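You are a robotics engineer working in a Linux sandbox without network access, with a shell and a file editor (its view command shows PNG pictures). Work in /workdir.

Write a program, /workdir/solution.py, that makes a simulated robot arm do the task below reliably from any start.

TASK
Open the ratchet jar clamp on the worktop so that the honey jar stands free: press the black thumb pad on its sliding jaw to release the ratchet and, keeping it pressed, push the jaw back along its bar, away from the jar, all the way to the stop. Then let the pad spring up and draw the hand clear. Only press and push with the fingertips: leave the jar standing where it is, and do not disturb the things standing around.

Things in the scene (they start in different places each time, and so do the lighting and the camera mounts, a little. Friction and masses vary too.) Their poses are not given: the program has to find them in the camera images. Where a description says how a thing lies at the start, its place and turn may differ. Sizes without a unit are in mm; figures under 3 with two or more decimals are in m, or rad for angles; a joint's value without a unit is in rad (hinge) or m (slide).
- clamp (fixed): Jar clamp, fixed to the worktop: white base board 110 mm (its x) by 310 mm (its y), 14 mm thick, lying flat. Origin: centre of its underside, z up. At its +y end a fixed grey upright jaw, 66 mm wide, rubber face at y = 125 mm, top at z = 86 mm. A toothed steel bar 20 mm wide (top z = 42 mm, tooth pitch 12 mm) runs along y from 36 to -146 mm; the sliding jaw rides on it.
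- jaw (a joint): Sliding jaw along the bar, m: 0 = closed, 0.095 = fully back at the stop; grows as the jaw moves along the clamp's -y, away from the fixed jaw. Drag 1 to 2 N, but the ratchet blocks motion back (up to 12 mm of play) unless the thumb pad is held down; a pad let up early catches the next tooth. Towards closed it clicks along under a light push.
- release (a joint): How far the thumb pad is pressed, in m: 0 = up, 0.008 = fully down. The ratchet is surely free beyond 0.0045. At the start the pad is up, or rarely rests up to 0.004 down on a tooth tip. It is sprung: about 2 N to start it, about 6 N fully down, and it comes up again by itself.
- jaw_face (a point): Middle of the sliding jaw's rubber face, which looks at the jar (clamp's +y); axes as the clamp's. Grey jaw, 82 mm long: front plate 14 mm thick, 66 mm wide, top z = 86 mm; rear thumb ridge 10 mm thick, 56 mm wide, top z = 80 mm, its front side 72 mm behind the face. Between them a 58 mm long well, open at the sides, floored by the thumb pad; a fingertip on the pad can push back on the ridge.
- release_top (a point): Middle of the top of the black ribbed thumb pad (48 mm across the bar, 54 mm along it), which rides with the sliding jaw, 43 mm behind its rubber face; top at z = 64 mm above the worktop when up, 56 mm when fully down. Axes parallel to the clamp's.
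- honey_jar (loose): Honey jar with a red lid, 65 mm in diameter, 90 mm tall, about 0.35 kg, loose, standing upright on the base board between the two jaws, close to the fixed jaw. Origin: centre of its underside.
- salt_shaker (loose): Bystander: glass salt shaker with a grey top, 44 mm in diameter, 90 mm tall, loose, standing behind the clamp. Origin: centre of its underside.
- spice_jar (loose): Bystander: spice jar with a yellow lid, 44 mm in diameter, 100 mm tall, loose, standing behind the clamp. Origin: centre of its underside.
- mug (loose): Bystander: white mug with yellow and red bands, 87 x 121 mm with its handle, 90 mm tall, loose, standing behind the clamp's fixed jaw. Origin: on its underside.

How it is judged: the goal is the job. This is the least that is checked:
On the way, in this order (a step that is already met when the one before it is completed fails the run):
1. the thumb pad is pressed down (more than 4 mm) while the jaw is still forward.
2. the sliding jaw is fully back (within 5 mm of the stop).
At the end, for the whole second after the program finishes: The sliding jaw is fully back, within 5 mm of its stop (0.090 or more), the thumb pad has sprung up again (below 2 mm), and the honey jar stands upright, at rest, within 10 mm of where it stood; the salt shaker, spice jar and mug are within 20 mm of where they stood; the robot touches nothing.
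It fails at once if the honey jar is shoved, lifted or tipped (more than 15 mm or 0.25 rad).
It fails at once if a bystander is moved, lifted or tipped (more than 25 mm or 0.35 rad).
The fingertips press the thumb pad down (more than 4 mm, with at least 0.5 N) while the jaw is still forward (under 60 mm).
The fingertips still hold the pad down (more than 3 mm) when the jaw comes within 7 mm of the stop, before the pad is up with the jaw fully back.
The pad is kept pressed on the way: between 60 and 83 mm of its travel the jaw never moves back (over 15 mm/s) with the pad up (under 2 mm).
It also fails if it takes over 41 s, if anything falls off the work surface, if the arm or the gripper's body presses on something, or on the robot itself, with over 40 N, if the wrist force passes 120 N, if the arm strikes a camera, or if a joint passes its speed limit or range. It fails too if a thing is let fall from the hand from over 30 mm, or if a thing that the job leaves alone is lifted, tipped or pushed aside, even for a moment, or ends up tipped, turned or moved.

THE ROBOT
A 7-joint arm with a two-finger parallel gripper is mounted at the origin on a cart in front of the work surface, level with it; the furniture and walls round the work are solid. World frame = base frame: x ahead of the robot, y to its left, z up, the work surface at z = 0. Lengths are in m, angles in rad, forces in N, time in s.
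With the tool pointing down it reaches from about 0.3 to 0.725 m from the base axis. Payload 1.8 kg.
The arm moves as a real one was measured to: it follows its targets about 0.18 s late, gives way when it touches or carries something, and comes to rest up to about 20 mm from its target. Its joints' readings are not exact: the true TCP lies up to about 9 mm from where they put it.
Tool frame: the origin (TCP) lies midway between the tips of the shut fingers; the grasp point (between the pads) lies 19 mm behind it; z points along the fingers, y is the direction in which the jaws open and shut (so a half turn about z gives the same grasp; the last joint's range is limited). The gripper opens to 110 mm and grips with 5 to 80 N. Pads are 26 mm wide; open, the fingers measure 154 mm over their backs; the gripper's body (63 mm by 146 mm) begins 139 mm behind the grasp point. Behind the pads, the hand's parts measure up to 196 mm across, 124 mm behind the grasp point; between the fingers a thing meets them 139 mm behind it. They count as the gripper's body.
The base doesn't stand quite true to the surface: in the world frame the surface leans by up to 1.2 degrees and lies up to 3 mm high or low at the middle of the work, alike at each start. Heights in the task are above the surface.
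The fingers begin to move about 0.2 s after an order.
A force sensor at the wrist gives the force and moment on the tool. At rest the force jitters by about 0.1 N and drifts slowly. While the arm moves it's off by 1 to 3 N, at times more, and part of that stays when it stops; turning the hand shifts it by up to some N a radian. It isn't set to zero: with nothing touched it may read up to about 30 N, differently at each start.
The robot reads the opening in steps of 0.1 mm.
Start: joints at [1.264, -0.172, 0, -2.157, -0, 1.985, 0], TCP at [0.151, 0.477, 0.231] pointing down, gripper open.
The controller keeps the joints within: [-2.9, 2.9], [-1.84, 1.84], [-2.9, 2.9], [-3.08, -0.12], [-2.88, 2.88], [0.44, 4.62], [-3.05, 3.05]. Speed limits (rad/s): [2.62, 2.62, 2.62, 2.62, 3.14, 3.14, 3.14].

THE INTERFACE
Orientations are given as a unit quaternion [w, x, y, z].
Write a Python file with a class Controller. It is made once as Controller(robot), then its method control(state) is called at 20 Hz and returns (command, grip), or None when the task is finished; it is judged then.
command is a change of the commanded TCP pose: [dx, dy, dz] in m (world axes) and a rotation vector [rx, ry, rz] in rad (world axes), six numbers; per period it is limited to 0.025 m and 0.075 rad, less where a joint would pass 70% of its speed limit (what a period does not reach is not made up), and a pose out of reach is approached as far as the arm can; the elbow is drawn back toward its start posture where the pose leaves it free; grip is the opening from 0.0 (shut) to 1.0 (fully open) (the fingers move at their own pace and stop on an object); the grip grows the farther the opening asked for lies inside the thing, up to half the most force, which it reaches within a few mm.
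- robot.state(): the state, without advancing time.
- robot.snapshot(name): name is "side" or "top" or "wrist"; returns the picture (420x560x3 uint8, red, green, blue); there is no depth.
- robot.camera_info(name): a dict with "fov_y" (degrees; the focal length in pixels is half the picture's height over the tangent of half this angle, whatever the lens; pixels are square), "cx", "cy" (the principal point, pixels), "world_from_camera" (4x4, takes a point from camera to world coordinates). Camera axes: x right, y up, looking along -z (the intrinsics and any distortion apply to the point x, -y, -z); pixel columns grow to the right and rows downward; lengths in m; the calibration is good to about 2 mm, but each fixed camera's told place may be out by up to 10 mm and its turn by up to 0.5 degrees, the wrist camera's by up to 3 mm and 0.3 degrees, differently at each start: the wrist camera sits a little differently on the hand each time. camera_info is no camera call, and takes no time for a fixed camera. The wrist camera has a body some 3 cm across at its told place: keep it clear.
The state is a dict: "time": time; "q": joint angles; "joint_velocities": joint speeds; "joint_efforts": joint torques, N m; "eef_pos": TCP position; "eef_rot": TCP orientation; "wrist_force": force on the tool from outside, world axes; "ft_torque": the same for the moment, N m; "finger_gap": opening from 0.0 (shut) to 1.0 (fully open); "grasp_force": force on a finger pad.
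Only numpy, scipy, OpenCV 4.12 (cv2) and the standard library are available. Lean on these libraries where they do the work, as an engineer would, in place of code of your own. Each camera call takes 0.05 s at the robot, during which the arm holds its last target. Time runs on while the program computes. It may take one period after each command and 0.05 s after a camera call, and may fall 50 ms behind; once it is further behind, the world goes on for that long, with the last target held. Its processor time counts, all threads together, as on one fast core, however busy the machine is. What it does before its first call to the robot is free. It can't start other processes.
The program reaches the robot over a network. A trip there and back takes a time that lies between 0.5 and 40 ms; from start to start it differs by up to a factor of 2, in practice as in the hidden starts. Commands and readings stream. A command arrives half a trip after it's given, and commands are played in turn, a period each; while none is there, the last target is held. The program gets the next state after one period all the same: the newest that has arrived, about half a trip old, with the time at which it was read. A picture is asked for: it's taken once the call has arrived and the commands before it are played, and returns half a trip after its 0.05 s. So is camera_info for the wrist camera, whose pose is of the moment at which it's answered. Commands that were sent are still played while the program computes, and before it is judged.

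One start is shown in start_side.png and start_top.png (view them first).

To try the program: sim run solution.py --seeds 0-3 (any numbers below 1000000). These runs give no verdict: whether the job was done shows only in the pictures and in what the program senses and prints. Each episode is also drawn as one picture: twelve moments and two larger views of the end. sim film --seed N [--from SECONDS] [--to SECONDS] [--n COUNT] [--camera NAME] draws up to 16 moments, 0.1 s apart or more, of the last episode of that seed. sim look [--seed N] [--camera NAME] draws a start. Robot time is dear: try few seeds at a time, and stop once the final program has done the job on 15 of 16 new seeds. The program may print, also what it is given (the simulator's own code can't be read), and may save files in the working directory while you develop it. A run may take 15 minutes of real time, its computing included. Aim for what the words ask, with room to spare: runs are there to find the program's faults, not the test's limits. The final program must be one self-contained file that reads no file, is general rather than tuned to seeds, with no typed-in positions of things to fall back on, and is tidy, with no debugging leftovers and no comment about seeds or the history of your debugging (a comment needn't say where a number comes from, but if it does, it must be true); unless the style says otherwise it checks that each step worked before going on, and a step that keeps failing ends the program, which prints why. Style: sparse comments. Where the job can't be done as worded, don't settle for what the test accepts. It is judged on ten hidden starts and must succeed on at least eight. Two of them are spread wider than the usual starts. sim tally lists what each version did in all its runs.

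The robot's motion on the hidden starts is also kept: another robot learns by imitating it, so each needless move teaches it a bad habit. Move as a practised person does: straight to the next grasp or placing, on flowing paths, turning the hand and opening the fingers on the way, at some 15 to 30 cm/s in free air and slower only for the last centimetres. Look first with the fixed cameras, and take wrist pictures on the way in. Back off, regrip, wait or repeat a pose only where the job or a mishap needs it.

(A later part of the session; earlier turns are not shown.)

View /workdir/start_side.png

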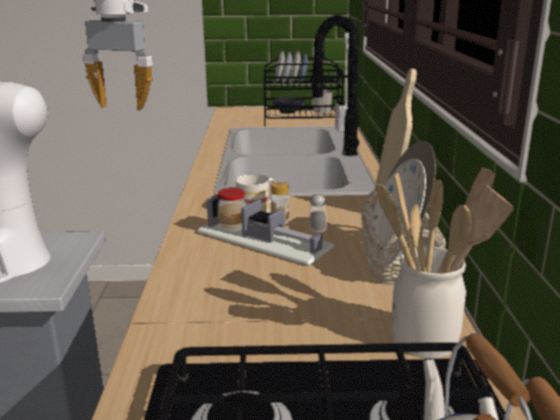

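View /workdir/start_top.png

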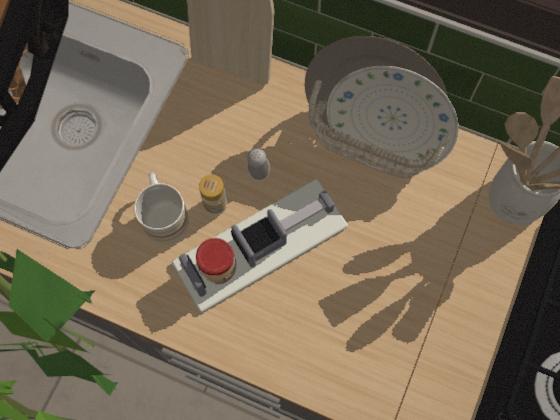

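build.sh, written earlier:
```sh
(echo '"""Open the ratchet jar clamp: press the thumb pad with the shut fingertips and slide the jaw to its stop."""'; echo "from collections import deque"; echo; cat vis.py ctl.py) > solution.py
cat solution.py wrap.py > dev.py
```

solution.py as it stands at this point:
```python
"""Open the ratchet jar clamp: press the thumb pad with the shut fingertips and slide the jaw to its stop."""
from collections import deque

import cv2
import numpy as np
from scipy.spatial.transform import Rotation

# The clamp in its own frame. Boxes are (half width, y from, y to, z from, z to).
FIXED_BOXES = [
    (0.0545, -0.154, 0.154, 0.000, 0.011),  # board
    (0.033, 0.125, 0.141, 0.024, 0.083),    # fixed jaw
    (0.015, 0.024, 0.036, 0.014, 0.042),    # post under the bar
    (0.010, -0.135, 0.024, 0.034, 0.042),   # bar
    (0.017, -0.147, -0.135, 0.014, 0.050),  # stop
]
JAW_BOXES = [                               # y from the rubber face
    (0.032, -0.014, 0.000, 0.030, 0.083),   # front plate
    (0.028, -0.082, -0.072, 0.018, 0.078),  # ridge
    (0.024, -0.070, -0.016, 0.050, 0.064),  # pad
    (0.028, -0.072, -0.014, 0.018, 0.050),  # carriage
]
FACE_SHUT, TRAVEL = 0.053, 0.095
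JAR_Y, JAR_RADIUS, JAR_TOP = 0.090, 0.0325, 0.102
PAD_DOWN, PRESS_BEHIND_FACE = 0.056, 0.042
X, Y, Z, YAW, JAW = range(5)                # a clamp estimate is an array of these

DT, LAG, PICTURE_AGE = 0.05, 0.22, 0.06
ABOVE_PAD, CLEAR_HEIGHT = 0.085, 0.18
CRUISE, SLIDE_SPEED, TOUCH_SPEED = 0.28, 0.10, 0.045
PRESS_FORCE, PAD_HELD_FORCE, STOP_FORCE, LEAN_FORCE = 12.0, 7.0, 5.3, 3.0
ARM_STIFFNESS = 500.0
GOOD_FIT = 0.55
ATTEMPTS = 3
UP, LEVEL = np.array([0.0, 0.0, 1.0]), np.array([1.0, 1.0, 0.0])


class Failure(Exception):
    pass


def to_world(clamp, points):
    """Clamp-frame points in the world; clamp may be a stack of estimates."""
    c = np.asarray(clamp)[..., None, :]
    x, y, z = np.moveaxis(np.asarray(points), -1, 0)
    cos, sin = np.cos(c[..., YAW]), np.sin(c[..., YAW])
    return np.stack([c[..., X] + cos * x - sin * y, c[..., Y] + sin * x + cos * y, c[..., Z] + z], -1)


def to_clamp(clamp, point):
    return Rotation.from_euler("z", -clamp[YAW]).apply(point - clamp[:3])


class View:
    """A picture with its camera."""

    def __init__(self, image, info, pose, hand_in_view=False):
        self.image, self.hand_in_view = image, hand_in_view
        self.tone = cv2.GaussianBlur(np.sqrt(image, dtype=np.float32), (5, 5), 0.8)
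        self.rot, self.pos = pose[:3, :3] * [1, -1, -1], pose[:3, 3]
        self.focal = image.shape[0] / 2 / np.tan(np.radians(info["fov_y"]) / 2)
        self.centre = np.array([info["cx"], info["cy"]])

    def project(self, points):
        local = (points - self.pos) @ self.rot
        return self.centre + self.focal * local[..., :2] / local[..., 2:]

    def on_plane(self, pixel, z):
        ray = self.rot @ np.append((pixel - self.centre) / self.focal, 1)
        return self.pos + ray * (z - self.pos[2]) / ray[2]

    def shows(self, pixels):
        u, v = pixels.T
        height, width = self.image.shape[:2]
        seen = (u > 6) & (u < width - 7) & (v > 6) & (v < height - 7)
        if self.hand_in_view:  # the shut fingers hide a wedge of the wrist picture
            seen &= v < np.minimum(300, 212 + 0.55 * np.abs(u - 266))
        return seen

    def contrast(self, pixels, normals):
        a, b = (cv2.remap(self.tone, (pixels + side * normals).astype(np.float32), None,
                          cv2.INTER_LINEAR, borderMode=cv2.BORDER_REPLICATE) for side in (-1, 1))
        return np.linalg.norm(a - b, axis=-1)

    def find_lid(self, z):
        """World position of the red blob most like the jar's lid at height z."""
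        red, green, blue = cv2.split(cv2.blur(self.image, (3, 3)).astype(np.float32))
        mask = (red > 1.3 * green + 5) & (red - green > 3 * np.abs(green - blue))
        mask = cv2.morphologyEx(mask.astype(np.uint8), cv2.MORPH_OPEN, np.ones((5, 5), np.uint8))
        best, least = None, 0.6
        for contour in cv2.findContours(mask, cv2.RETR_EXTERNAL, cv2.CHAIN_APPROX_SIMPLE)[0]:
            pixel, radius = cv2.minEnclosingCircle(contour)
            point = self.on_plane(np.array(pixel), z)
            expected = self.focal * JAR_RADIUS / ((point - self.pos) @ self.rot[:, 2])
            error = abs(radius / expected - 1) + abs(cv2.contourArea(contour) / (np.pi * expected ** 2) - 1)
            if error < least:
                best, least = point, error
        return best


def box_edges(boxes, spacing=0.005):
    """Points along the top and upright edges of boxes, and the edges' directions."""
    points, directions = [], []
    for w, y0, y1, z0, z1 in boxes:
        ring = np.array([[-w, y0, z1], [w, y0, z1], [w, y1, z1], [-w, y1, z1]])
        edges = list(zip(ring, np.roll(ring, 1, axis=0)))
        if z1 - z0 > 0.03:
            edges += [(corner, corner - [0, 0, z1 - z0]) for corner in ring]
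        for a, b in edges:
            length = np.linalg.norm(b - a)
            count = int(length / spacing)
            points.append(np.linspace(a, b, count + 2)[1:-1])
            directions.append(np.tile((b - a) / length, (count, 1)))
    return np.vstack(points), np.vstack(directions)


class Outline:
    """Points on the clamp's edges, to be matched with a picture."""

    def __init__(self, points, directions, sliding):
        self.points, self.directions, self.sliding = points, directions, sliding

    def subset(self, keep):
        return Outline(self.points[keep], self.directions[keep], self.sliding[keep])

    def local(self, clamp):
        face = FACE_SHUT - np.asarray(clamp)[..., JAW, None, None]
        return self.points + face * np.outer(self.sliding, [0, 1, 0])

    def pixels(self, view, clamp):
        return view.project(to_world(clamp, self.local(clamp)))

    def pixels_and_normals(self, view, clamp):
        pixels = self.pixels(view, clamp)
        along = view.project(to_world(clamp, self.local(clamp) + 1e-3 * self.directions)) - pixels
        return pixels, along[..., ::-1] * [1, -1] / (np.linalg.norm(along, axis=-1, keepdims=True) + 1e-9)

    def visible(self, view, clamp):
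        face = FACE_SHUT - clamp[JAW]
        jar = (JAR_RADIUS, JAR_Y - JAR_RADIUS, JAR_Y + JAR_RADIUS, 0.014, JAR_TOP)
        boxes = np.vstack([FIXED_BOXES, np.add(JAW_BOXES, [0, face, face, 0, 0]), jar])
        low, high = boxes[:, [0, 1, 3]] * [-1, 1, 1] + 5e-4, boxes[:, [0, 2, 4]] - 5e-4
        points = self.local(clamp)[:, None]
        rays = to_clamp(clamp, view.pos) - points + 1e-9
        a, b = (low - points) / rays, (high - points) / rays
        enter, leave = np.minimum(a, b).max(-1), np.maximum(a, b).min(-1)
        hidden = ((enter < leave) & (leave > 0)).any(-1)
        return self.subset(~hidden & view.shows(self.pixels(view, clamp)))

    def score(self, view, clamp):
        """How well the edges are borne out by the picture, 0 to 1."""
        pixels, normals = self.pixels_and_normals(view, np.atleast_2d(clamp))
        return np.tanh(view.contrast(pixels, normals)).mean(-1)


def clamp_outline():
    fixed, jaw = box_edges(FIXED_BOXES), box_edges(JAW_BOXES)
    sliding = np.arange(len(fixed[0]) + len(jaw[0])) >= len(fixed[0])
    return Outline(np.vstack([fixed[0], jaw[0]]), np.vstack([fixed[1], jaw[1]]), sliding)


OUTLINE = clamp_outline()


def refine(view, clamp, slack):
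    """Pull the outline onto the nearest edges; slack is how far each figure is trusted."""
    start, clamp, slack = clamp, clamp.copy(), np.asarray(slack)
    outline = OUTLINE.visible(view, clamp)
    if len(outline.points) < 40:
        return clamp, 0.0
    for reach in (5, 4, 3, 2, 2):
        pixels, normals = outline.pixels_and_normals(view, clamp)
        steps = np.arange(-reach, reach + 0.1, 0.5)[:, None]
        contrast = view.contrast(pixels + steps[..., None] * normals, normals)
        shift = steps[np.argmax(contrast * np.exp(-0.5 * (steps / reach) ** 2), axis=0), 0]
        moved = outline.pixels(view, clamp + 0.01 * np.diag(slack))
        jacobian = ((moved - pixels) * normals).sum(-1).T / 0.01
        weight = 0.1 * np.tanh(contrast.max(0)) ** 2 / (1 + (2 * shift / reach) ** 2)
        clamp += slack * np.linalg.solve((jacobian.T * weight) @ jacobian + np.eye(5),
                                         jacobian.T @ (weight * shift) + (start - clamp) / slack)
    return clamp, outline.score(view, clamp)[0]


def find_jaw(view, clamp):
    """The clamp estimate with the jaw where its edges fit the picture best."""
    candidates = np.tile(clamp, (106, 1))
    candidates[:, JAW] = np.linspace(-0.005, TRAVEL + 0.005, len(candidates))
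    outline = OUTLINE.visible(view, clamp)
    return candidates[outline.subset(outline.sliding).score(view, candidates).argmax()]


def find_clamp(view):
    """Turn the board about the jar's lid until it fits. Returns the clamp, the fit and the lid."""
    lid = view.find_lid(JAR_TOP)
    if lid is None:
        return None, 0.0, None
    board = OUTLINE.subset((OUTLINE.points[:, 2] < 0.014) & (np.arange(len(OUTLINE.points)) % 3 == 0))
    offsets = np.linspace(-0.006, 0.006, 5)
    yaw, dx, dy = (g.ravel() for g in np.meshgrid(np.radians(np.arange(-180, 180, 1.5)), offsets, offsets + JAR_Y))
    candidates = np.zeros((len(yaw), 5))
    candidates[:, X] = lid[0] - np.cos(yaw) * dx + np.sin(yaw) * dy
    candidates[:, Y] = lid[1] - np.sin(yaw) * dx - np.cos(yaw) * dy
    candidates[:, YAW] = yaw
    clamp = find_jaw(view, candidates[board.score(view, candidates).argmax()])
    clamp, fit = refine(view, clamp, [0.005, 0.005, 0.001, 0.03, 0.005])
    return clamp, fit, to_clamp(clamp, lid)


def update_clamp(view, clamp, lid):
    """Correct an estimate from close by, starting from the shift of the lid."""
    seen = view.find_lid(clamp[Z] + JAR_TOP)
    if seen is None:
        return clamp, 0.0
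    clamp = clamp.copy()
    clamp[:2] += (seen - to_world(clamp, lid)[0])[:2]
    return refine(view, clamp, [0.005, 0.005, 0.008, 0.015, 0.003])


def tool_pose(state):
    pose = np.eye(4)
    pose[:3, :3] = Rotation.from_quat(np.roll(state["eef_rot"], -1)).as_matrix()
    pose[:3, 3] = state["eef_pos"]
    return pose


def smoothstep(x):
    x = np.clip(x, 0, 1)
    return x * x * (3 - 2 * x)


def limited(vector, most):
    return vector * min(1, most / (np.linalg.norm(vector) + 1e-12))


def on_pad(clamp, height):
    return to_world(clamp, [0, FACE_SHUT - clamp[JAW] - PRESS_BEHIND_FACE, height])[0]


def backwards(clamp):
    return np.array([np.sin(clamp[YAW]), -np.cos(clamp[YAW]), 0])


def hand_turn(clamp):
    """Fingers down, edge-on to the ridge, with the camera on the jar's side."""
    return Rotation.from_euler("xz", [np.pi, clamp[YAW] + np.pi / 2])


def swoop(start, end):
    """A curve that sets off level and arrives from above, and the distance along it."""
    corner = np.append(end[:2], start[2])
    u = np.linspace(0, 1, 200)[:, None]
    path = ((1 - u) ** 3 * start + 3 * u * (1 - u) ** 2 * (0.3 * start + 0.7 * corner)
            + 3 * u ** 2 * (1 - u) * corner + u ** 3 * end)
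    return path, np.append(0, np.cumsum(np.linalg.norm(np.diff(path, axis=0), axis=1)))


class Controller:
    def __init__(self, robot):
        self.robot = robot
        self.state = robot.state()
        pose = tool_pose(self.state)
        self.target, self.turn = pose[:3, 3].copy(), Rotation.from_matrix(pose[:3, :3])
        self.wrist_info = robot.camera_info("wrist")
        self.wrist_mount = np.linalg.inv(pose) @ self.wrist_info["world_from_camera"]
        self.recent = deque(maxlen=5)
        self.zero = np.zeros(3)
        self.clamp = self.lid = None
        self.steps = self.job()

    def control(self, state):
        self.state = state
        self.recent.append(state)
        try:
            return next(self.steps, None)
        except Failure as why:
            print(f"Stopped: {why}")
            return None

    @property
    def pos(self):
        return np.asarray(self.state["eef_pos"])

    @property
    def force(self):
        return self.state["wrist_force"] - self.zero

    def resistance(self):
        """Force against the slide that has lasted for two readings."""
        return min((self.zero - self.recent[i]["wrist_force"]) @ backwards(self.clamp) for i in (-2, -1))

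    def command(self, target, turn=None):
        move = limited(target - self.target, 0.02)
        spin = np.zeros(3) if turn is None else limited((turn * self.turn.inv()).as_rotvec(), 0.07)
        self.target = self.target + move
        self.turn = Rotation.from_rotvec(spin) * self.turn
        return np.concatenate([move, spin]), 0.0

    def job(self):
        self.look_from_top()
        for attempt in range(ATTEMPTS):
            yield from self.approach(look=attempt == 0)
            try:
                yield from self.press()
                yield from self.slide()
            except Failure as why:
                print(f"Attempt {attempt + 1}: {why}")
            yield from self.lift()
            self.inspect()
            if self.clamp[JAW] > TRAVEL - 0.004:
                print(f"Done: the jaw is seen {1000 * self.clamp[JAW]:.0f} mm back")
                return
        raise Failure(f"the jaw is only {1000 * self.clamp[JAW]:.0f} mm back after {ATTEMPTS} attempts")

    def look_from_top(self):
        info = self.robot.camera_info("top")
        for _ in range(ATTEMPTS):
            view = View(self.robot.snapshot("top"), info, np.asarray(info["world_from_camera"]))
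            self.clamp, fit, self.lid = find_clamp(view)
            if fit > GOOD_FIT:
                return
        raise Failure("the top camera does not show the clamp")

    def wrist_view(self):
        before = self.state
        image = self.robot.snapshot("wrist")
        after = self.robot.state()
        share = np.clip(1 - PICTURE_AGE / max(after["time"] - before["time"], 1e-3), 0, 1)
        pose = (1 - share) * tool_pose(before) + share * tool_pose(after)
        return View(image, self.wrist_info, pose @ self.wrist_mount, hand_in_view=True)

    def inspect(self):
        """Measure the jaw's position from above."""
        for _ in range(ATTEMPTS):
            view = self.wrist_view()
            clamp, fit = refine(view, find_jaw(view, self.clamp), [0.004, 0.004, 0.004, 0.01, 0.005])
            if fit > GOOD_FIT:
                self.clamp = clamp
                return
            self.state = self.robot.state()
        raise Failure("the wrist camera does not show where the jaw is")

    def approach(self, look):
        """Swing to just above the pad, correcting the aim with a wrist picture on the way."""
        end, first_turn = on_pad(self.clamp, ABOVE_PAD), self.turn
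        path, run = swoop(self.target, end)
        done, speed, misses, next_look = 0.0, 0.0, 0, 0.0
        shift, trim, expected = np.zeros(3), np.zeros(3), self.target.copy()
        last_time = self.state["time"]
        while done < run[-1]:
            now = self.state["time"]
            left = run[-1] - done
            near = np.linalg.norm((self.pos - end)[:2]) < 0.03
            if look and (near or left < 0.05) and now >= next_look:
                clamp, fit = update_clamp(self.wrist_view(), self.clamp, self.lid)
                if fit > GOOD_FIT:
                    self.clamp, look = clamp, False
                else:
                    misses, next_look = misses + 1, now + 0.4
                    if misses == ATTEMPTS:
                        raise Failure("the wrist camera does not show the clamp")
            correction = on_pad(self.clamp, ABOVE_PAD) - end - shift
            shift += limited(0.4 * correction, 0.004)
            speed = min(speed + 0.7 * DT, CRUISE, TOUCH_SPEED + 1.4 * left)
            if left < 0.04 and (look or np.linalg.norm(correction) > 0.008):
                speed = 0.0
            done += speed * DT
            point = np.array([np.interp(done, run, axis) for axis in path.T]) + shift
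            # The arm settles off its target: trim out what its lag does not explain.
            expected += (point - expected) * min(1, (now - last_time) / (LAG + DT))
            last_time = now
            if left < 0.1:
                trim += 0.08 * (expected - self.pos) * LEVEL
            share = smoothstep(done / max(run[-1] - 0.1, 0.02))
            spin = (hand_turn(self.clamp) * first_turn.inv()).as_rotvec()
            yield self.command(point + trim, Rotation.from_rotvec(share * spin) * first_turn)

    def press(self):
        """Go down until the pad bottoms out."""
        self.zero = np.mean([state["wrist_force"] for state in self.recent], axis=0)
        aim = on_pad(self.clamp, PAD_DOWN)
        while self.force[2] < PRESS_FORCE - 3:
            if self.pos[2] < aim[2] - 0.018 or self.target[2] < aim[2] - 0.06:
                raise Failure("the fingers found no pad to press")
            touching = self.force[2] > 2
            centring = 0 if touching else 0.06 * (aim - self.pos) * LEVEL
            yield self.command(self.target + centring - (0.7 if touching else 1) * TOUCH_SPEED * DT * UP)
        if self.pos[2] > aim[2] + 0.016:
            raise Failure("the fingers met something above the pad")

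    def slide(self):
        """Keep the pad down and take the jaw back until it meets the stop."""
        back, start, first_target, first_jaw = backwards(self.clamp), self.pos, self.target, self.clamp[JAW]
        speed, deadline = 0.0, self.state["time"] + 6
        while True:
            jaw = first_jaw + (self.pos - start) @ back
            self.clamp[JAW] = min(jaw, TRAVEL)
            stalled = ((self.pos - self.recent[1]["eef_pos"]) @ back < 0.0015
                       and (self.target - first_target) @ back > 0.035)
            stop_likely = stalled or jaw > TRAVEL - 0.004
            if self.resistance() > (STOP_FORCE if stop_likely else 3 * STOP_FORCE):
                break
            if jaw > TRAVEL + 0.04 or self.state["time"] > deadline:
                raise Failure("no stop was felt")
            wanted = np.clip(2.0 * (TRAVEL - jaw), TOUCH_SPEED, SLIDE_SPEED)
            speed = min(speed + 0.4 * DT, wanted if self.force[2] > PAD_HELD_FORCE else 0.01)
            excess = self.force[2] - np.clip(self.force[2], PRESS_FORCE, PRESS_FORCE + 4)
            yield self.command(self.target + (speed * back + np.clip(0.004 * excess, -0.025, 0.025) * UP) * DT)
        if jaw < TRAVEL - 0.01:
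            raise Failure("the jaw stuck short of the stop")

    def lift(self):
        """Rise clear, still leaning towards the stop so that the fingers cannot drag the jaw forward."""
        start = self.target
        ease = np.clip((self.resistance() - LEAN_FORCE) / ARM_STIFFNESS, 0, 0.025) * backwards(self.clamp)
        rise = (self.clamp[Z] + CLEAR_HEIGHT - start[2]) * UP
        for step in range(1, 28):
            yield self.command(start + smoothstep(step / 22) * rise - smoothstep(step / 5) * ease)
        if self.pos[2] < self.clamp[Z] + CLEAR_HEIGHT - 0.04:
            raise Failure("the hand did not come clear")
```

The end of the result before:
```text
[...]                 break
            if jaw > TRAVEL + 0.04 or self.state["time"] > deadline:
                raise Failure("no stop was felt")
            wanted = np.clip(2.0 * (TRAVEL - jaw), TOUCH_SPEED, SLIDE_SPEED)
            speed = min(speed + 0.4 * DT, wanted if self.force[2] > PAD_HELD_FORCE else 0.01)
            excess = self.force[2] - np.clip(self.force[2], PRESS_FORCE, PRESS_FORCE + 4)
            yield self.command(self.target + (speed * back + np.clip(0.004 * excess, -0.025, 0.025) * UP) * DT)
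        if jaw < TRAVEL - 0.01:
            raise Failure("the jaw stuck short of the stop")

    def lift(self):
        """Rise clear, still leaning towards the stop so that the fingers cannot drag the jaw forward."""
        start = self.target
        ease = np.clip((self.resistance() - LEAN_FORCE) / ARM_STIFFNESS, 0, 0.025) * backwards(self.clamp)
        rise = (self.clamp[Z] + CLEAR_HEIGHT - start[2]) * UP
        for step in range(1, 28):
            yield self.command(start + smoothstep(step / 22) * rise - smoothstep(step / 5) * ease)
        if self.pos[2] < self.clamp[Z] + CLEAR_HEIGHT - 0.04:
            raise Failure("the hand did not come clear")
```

```bash
cd /workdir; sed -i "s/^# The clamp in its own frame. Boxes are (half width, y from, y to, z from, z to)./# The clamp as it shows in pictures, in its own frame: (half width, y from, y to, z from, z to)./" vis.py; sh build.sh; sim run solution.py --seeds 2000-2007
```

```text
seed 2000: ran (8.82 s, 0.06 s of it while the program computed)
  peaks (forces smoothed over 0.04 s; joint_speed as a share of its limit): {'wrist_N': 15.85, 'joint_speed': 0.22}
  printed:
    Done: the jaw is seen 94 mm back
seed 2001: ran (8.89 s, 0.07 s of it while the program computed)
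  peaks (forces smoothed over 0.04 s; joint_speed as a share of its limit): {'wrist_N': 16.3, 'joint_speed': 0.32}
  printed:
    Done: the jaw is seen 94 mm back
seed 2002: ran (9.0 s, 0.08 s of it while the program computed)
  peaks (forces smoothed over 0.04 s; joint_speed as a share of its limit): {'wrist_N': 15.02, 'joint_speed': 0.19}
  printed:
    Done: the jaw is seen 93 mm back
seed 2003: ran (8.5 s, 0.07 s of it while the program computed)
  peaks (forces smoothed over 0.04 s; joint_speed as a share of its limit): {'wrist_N': 17.81, 'joint_speed': 0.29}
  printed:
    Done: the jaw is seen 93 mm back
seed 2004: ran (8.96 s, 0.09 s of it while the program computed)
  peaks (forces smoothed over 0.04 s; joint_speed as a share of its limit): {'wrist_N': 16.64, 'joint_speed': 0.33}
  printed:
    Done: the jaw is seen 94 mm back
seed 2005: ran (8.29 s)
  peaks (forces smoothed over 0.04 s; joint_speed as a share of its limit): {'wrist_N': 17.6, 'joint_speed': 0.46}
  printed:
    Done: the jaw is seen 94 mm back
seed 2006: ran (8.57 s)
  peaks (forces smoothed over 0.04 s; joint_speed as a share of its limit): {'wrist_N': 15.36, 'joint_speed': 0.2}
  printed:
    Done: the jaw is seen 95 mm back
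seed 2007: ran (8.57 s, 0.05 s of it while the program computed)
  peaks (forces smoothed over 0.04 s; joint_speed as a share of its limit): {'wrist_N': 17.67, 'joint_speed': 0.32}
  printed:
    Done: the jaw is seen 95 mm back
seed 2000 drawn, picture: /workdir/pics/film_27_2000.png
seed 2001 drawn, picture: /workdir/pics/film_27_2001.png
seed 2002 drawn, picture: /workdir/pics/film_27_2002.png
seed 2003 drawn, picture: /workdir/pics/film_27_2003.png
seed 2004 drawn, picture: /workdir/pics/film_27_2004.png
seed 2005 drawn, picture: /workdir/pics/film_27_2005.png
seed 2006 drawn, picture: /workdir/pics/film_27_2006.png
seed 2007 drawn, picture: /workdir/pics/film_27_2007.png
8 run
```

```bash
cd /workdir; sim run solution.py --seeds 2008-2015 | grep -v drawn; python3 -c "
import cv2,numpy as np,glob
I=[cv2.imread(glob.glob(f'pics/film_*_{s}.png')[0])[675:975,150:520] for s in range(2000,2016)]
cv2.imwrite('m.png',np.vstack([np.hstack(I[i:i+4]) for i in range(0,16,4)]))"
sim film --seed 2005 --from 0 --to 8.2 --n 2 --camera side; sim film --seed 2003 --from 0 --to 8.4 --n 2 --camera top; sim tally | tail -20
```

View /workdir/m.png

```text
seed 2008: ran (8.82 s, 0.05 s of it while the program computed)
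  peaks (forces smoothed over 0.04 s; joint_speed as a share of its limit): {'wrist_N': 15.13, 'joint_speed': 0.2}
  printed:
    Done: the jaw is seen 95 mm back
seed 2009: ran (8.39 s, 0.07 s of it while the program computed)
  peaks (forces smoothed over 0.04 s; joint_speed as a share of its limit): {'wrist_N': 15.85, 'joint_speed': 0.25}
  printed:
    Done: the jaw is seen 94 mm back
seed 2010: ran (8.57 s, 0.09 s of it while the program computed)
  peaks (forces smoothed over 0.04 s; joint_speed as a share of its limit): {'wrist_N': 15.95, 'joint_speed': 0.21}
  printed:
    Done: the jaw is seen 94 mm back
seed 2011: ran (8.62 s)
  peaks (forces smoothed over 0.04 s; joint_speed as a share of its limit): {'wrist_N': 17.31, 'joint_speed': 0.18}
  printed:
    Done: the jaw is seen 95 mm back
seed 2012: ran (8.77 s)
  peaks (forces smoothed over 0.04 s; joint_speed as a share of its limit): {'wrist_N': 16.62, 'joint_speed': 0.25}
  printed:
    Done: the jaw is seen 93 mm back
seed 2013: ran (8.82 s)
  peaks (forces smoothed over 0.04 s; joint_speed as a share of its limit): {'wrist_N': 17.39, 'joint_speed': 0.3}
  printed:
    Done: the jaw is seen 94 mm back
seed 2014: ran (8.7 s, 0.08 s of it while the program computed)
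  peaks (forces smoothed over 0.04 s; joint_speed as a share of its limit): {'wrist_N': 15.52, 'joint_speed': 0.24}
  printed:
    Done: the jaw is seen 94 mm back
seed 2015: ran (8.59 s, 0.07 s of it while the program computed)
  peaks (forces smoothed over 0.04 s; joint_speed as a share of its limit): {'wrist_N': 16.86, 'joint_speed': 0.37}
  printed:
    Done: the jaw is seen 94 mm back
8 run
picture: /workdir/pics/part_3_2005.png
picture: /workdir/pics/part_4_2003.png
version 1, probe.py: 2 runs, on seeds 0-1; peak wrist force 0 N, highest fall 0 mm, largest shift of a thing to be left alone 0 mm
version 2, exp1.py: 2 runs, on seeds 1-2; peak wrist force 3 N, highest fall 0 mm, largest shift of a thing to be left alone 0 mm
version 3, dev.py: 1 runs, on seeds 1; peak wrist force 16 N, highest fall 0 mm, largest shift of a thing to be left alone 0 mm
version 4, dev.py: 4 runs, on seeds 2-5; peak wrist force 17 N, highest fall 0 mm, largest shift of a thing to be left alone 0 mm
version 5, fault1.py: 1 runs, on seeds 6; peak wrist force 18 N, highest fall 0 mm, largest shift of a thing to be left alone 0 mm
version 6, fault2.py: 1 runs, on seeds 7; peak wrist force 18 N, highest fall 0 mm, largest shift of a thing to be left alone 0 mm
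version 7, dev.py: 4 runs, on seeds 7,11-12,156; peak wrist force 18 N, highest fall 0 mm, largest shift of a thing to be left alone 0 mm
version 8, dev.py: 4 runs, on seeds 7-8,113,115; peak wrist force 17 N, highest fall 0 mm, largest shift of a thing to be left alone 0 mm
version 9, solution.py as it stands: 16 runs, on seeds 2000-2015; peak wrist force 18 N, highest fall 0 mm, largest shift of a thing to be left alone 0 mm
```

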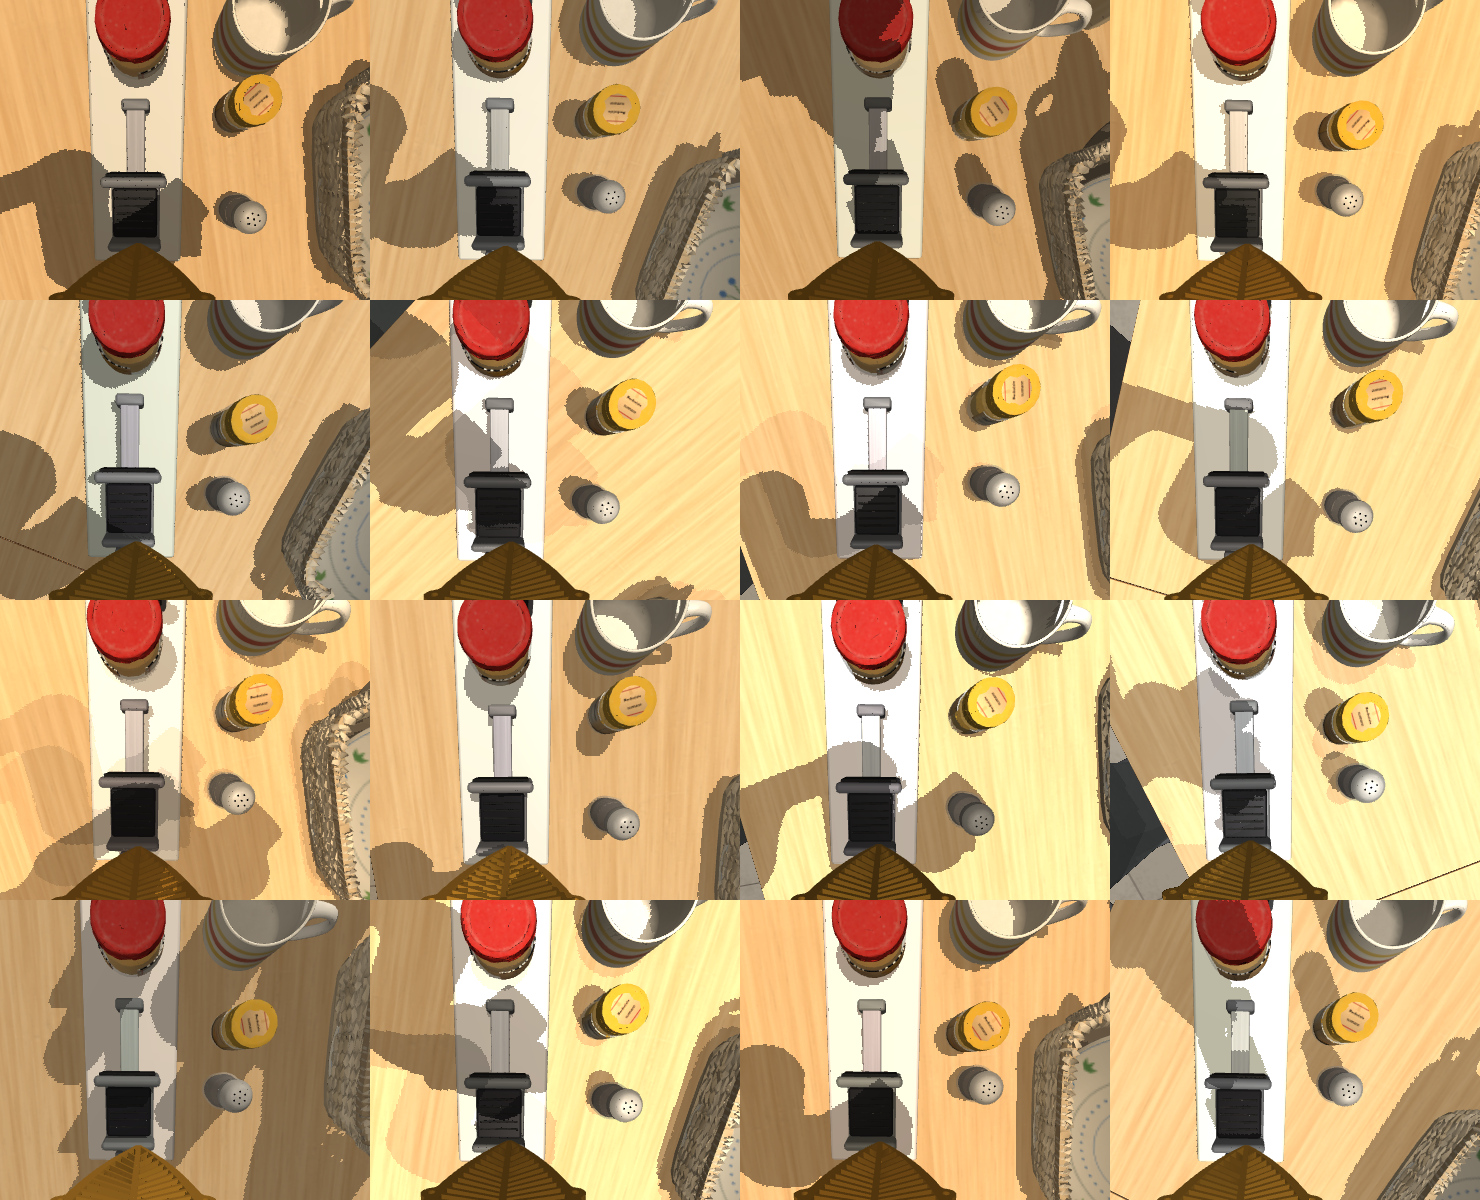

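```bash
cd /workdir; python3 - <<'E'
import pickle,glob,numpy as np,cv2
for f in glob.glob('data/r_*'):
    L=pickle.load(open(f,'rb'))['log'];U=[l for l in L if l[2]=='lift']
    z=np.array([l[0]['eef_pos'][2] for l in U]);F=np.array([l[0]['wrist_force'][2]-l[3][2] for l in U]);z=(z-z[0])*1e3
    k=np.argmax(F<0.8);print(f[-11:-3],'last support at %.1f mm (%.1f N), gone by %.1f'%(z[k-1],F[k-1],z[k]))
im=cv2.imread('pics/part_3_2005.png');print(im.shape)
cv2.imwrite('m.png',np.hstack([cv2.resize(im[150:310,o+180:o+380],None,fx=4.5,fy=4.5,interpolation=cv2.INTER_CUBIC) for o in (0,600)]))
E
```

View /workdir/m.png

```text
75040368 last support at 6.1 mm (1.4 N), gone by 10.6
73912751 last support at 6.7 mm (1.1 N), gone by 11.1
74058001 last support at 7.2 mm (1.6 N), gone by 12.1
64591991 last support at 5.5 mm (1.9 N), gone by 9.6
69336170 last support at 4.6 mm (2.3 N), gone by 8.2
72167199 last support at 8.4 mm (1.7 N), gone by 13.0
70846042 last support at 5.0 mm (1.5 N), gone by 8.9
73207919 last support at 7.1 mm (1.4 N), gone by 11.9
71315727 last support at 9.0 mm (1.5 N), gone by 14.1
65105183 last support at 1.2 mm (2.7 N), gone by 1.9
72748277 last support at 6.7 mm (1.8 N), gone by 10.9
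67994375 last support at 5.0 mm (2.9 N), gone by 8.4
72624764 last support at 6.3 mm (1.7 N), gone by 10.1
(450, 1200, 3)
```

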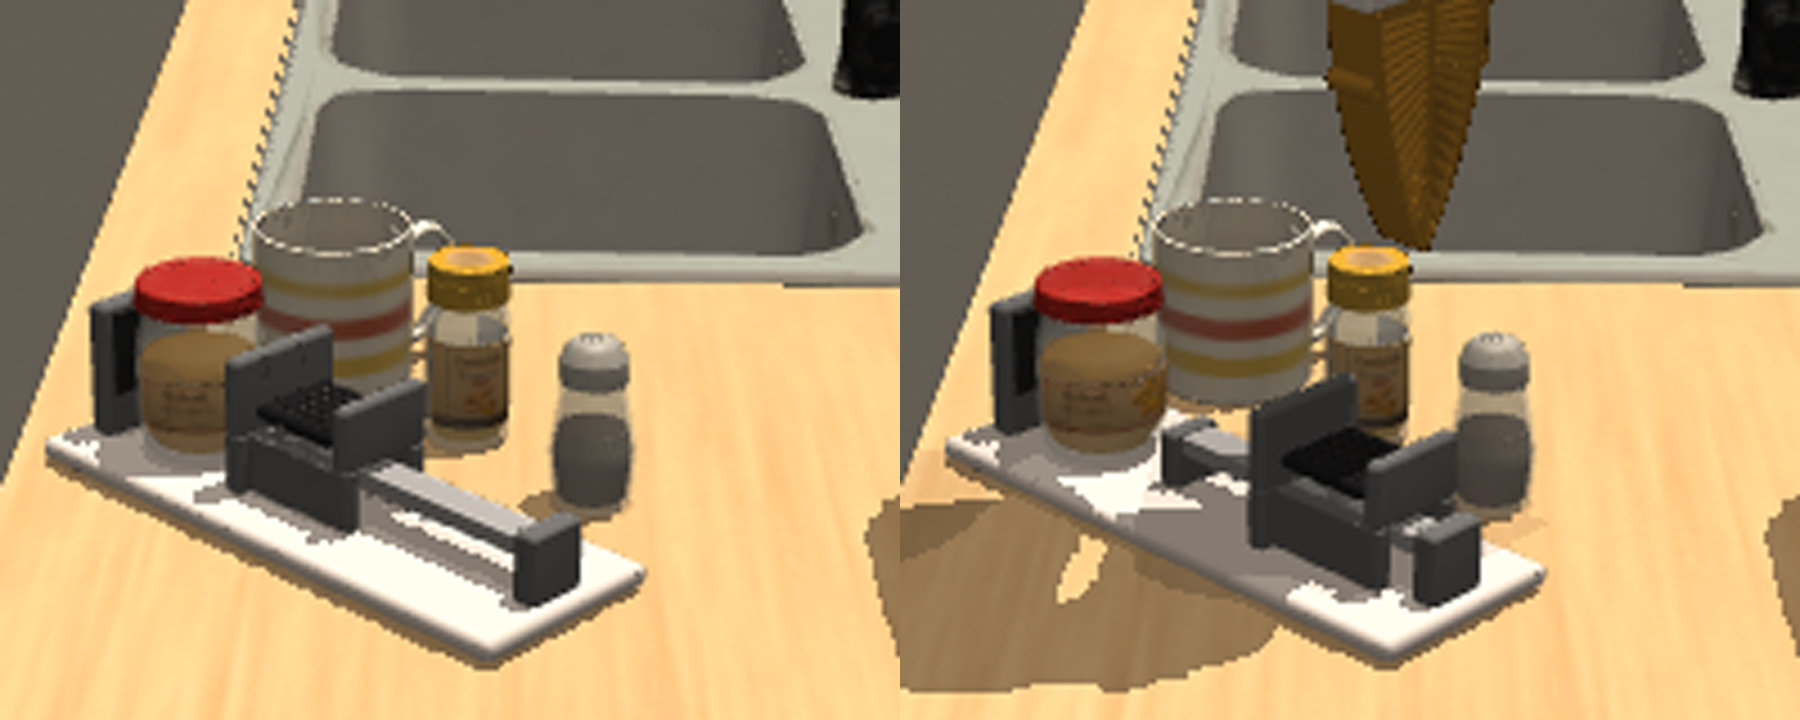

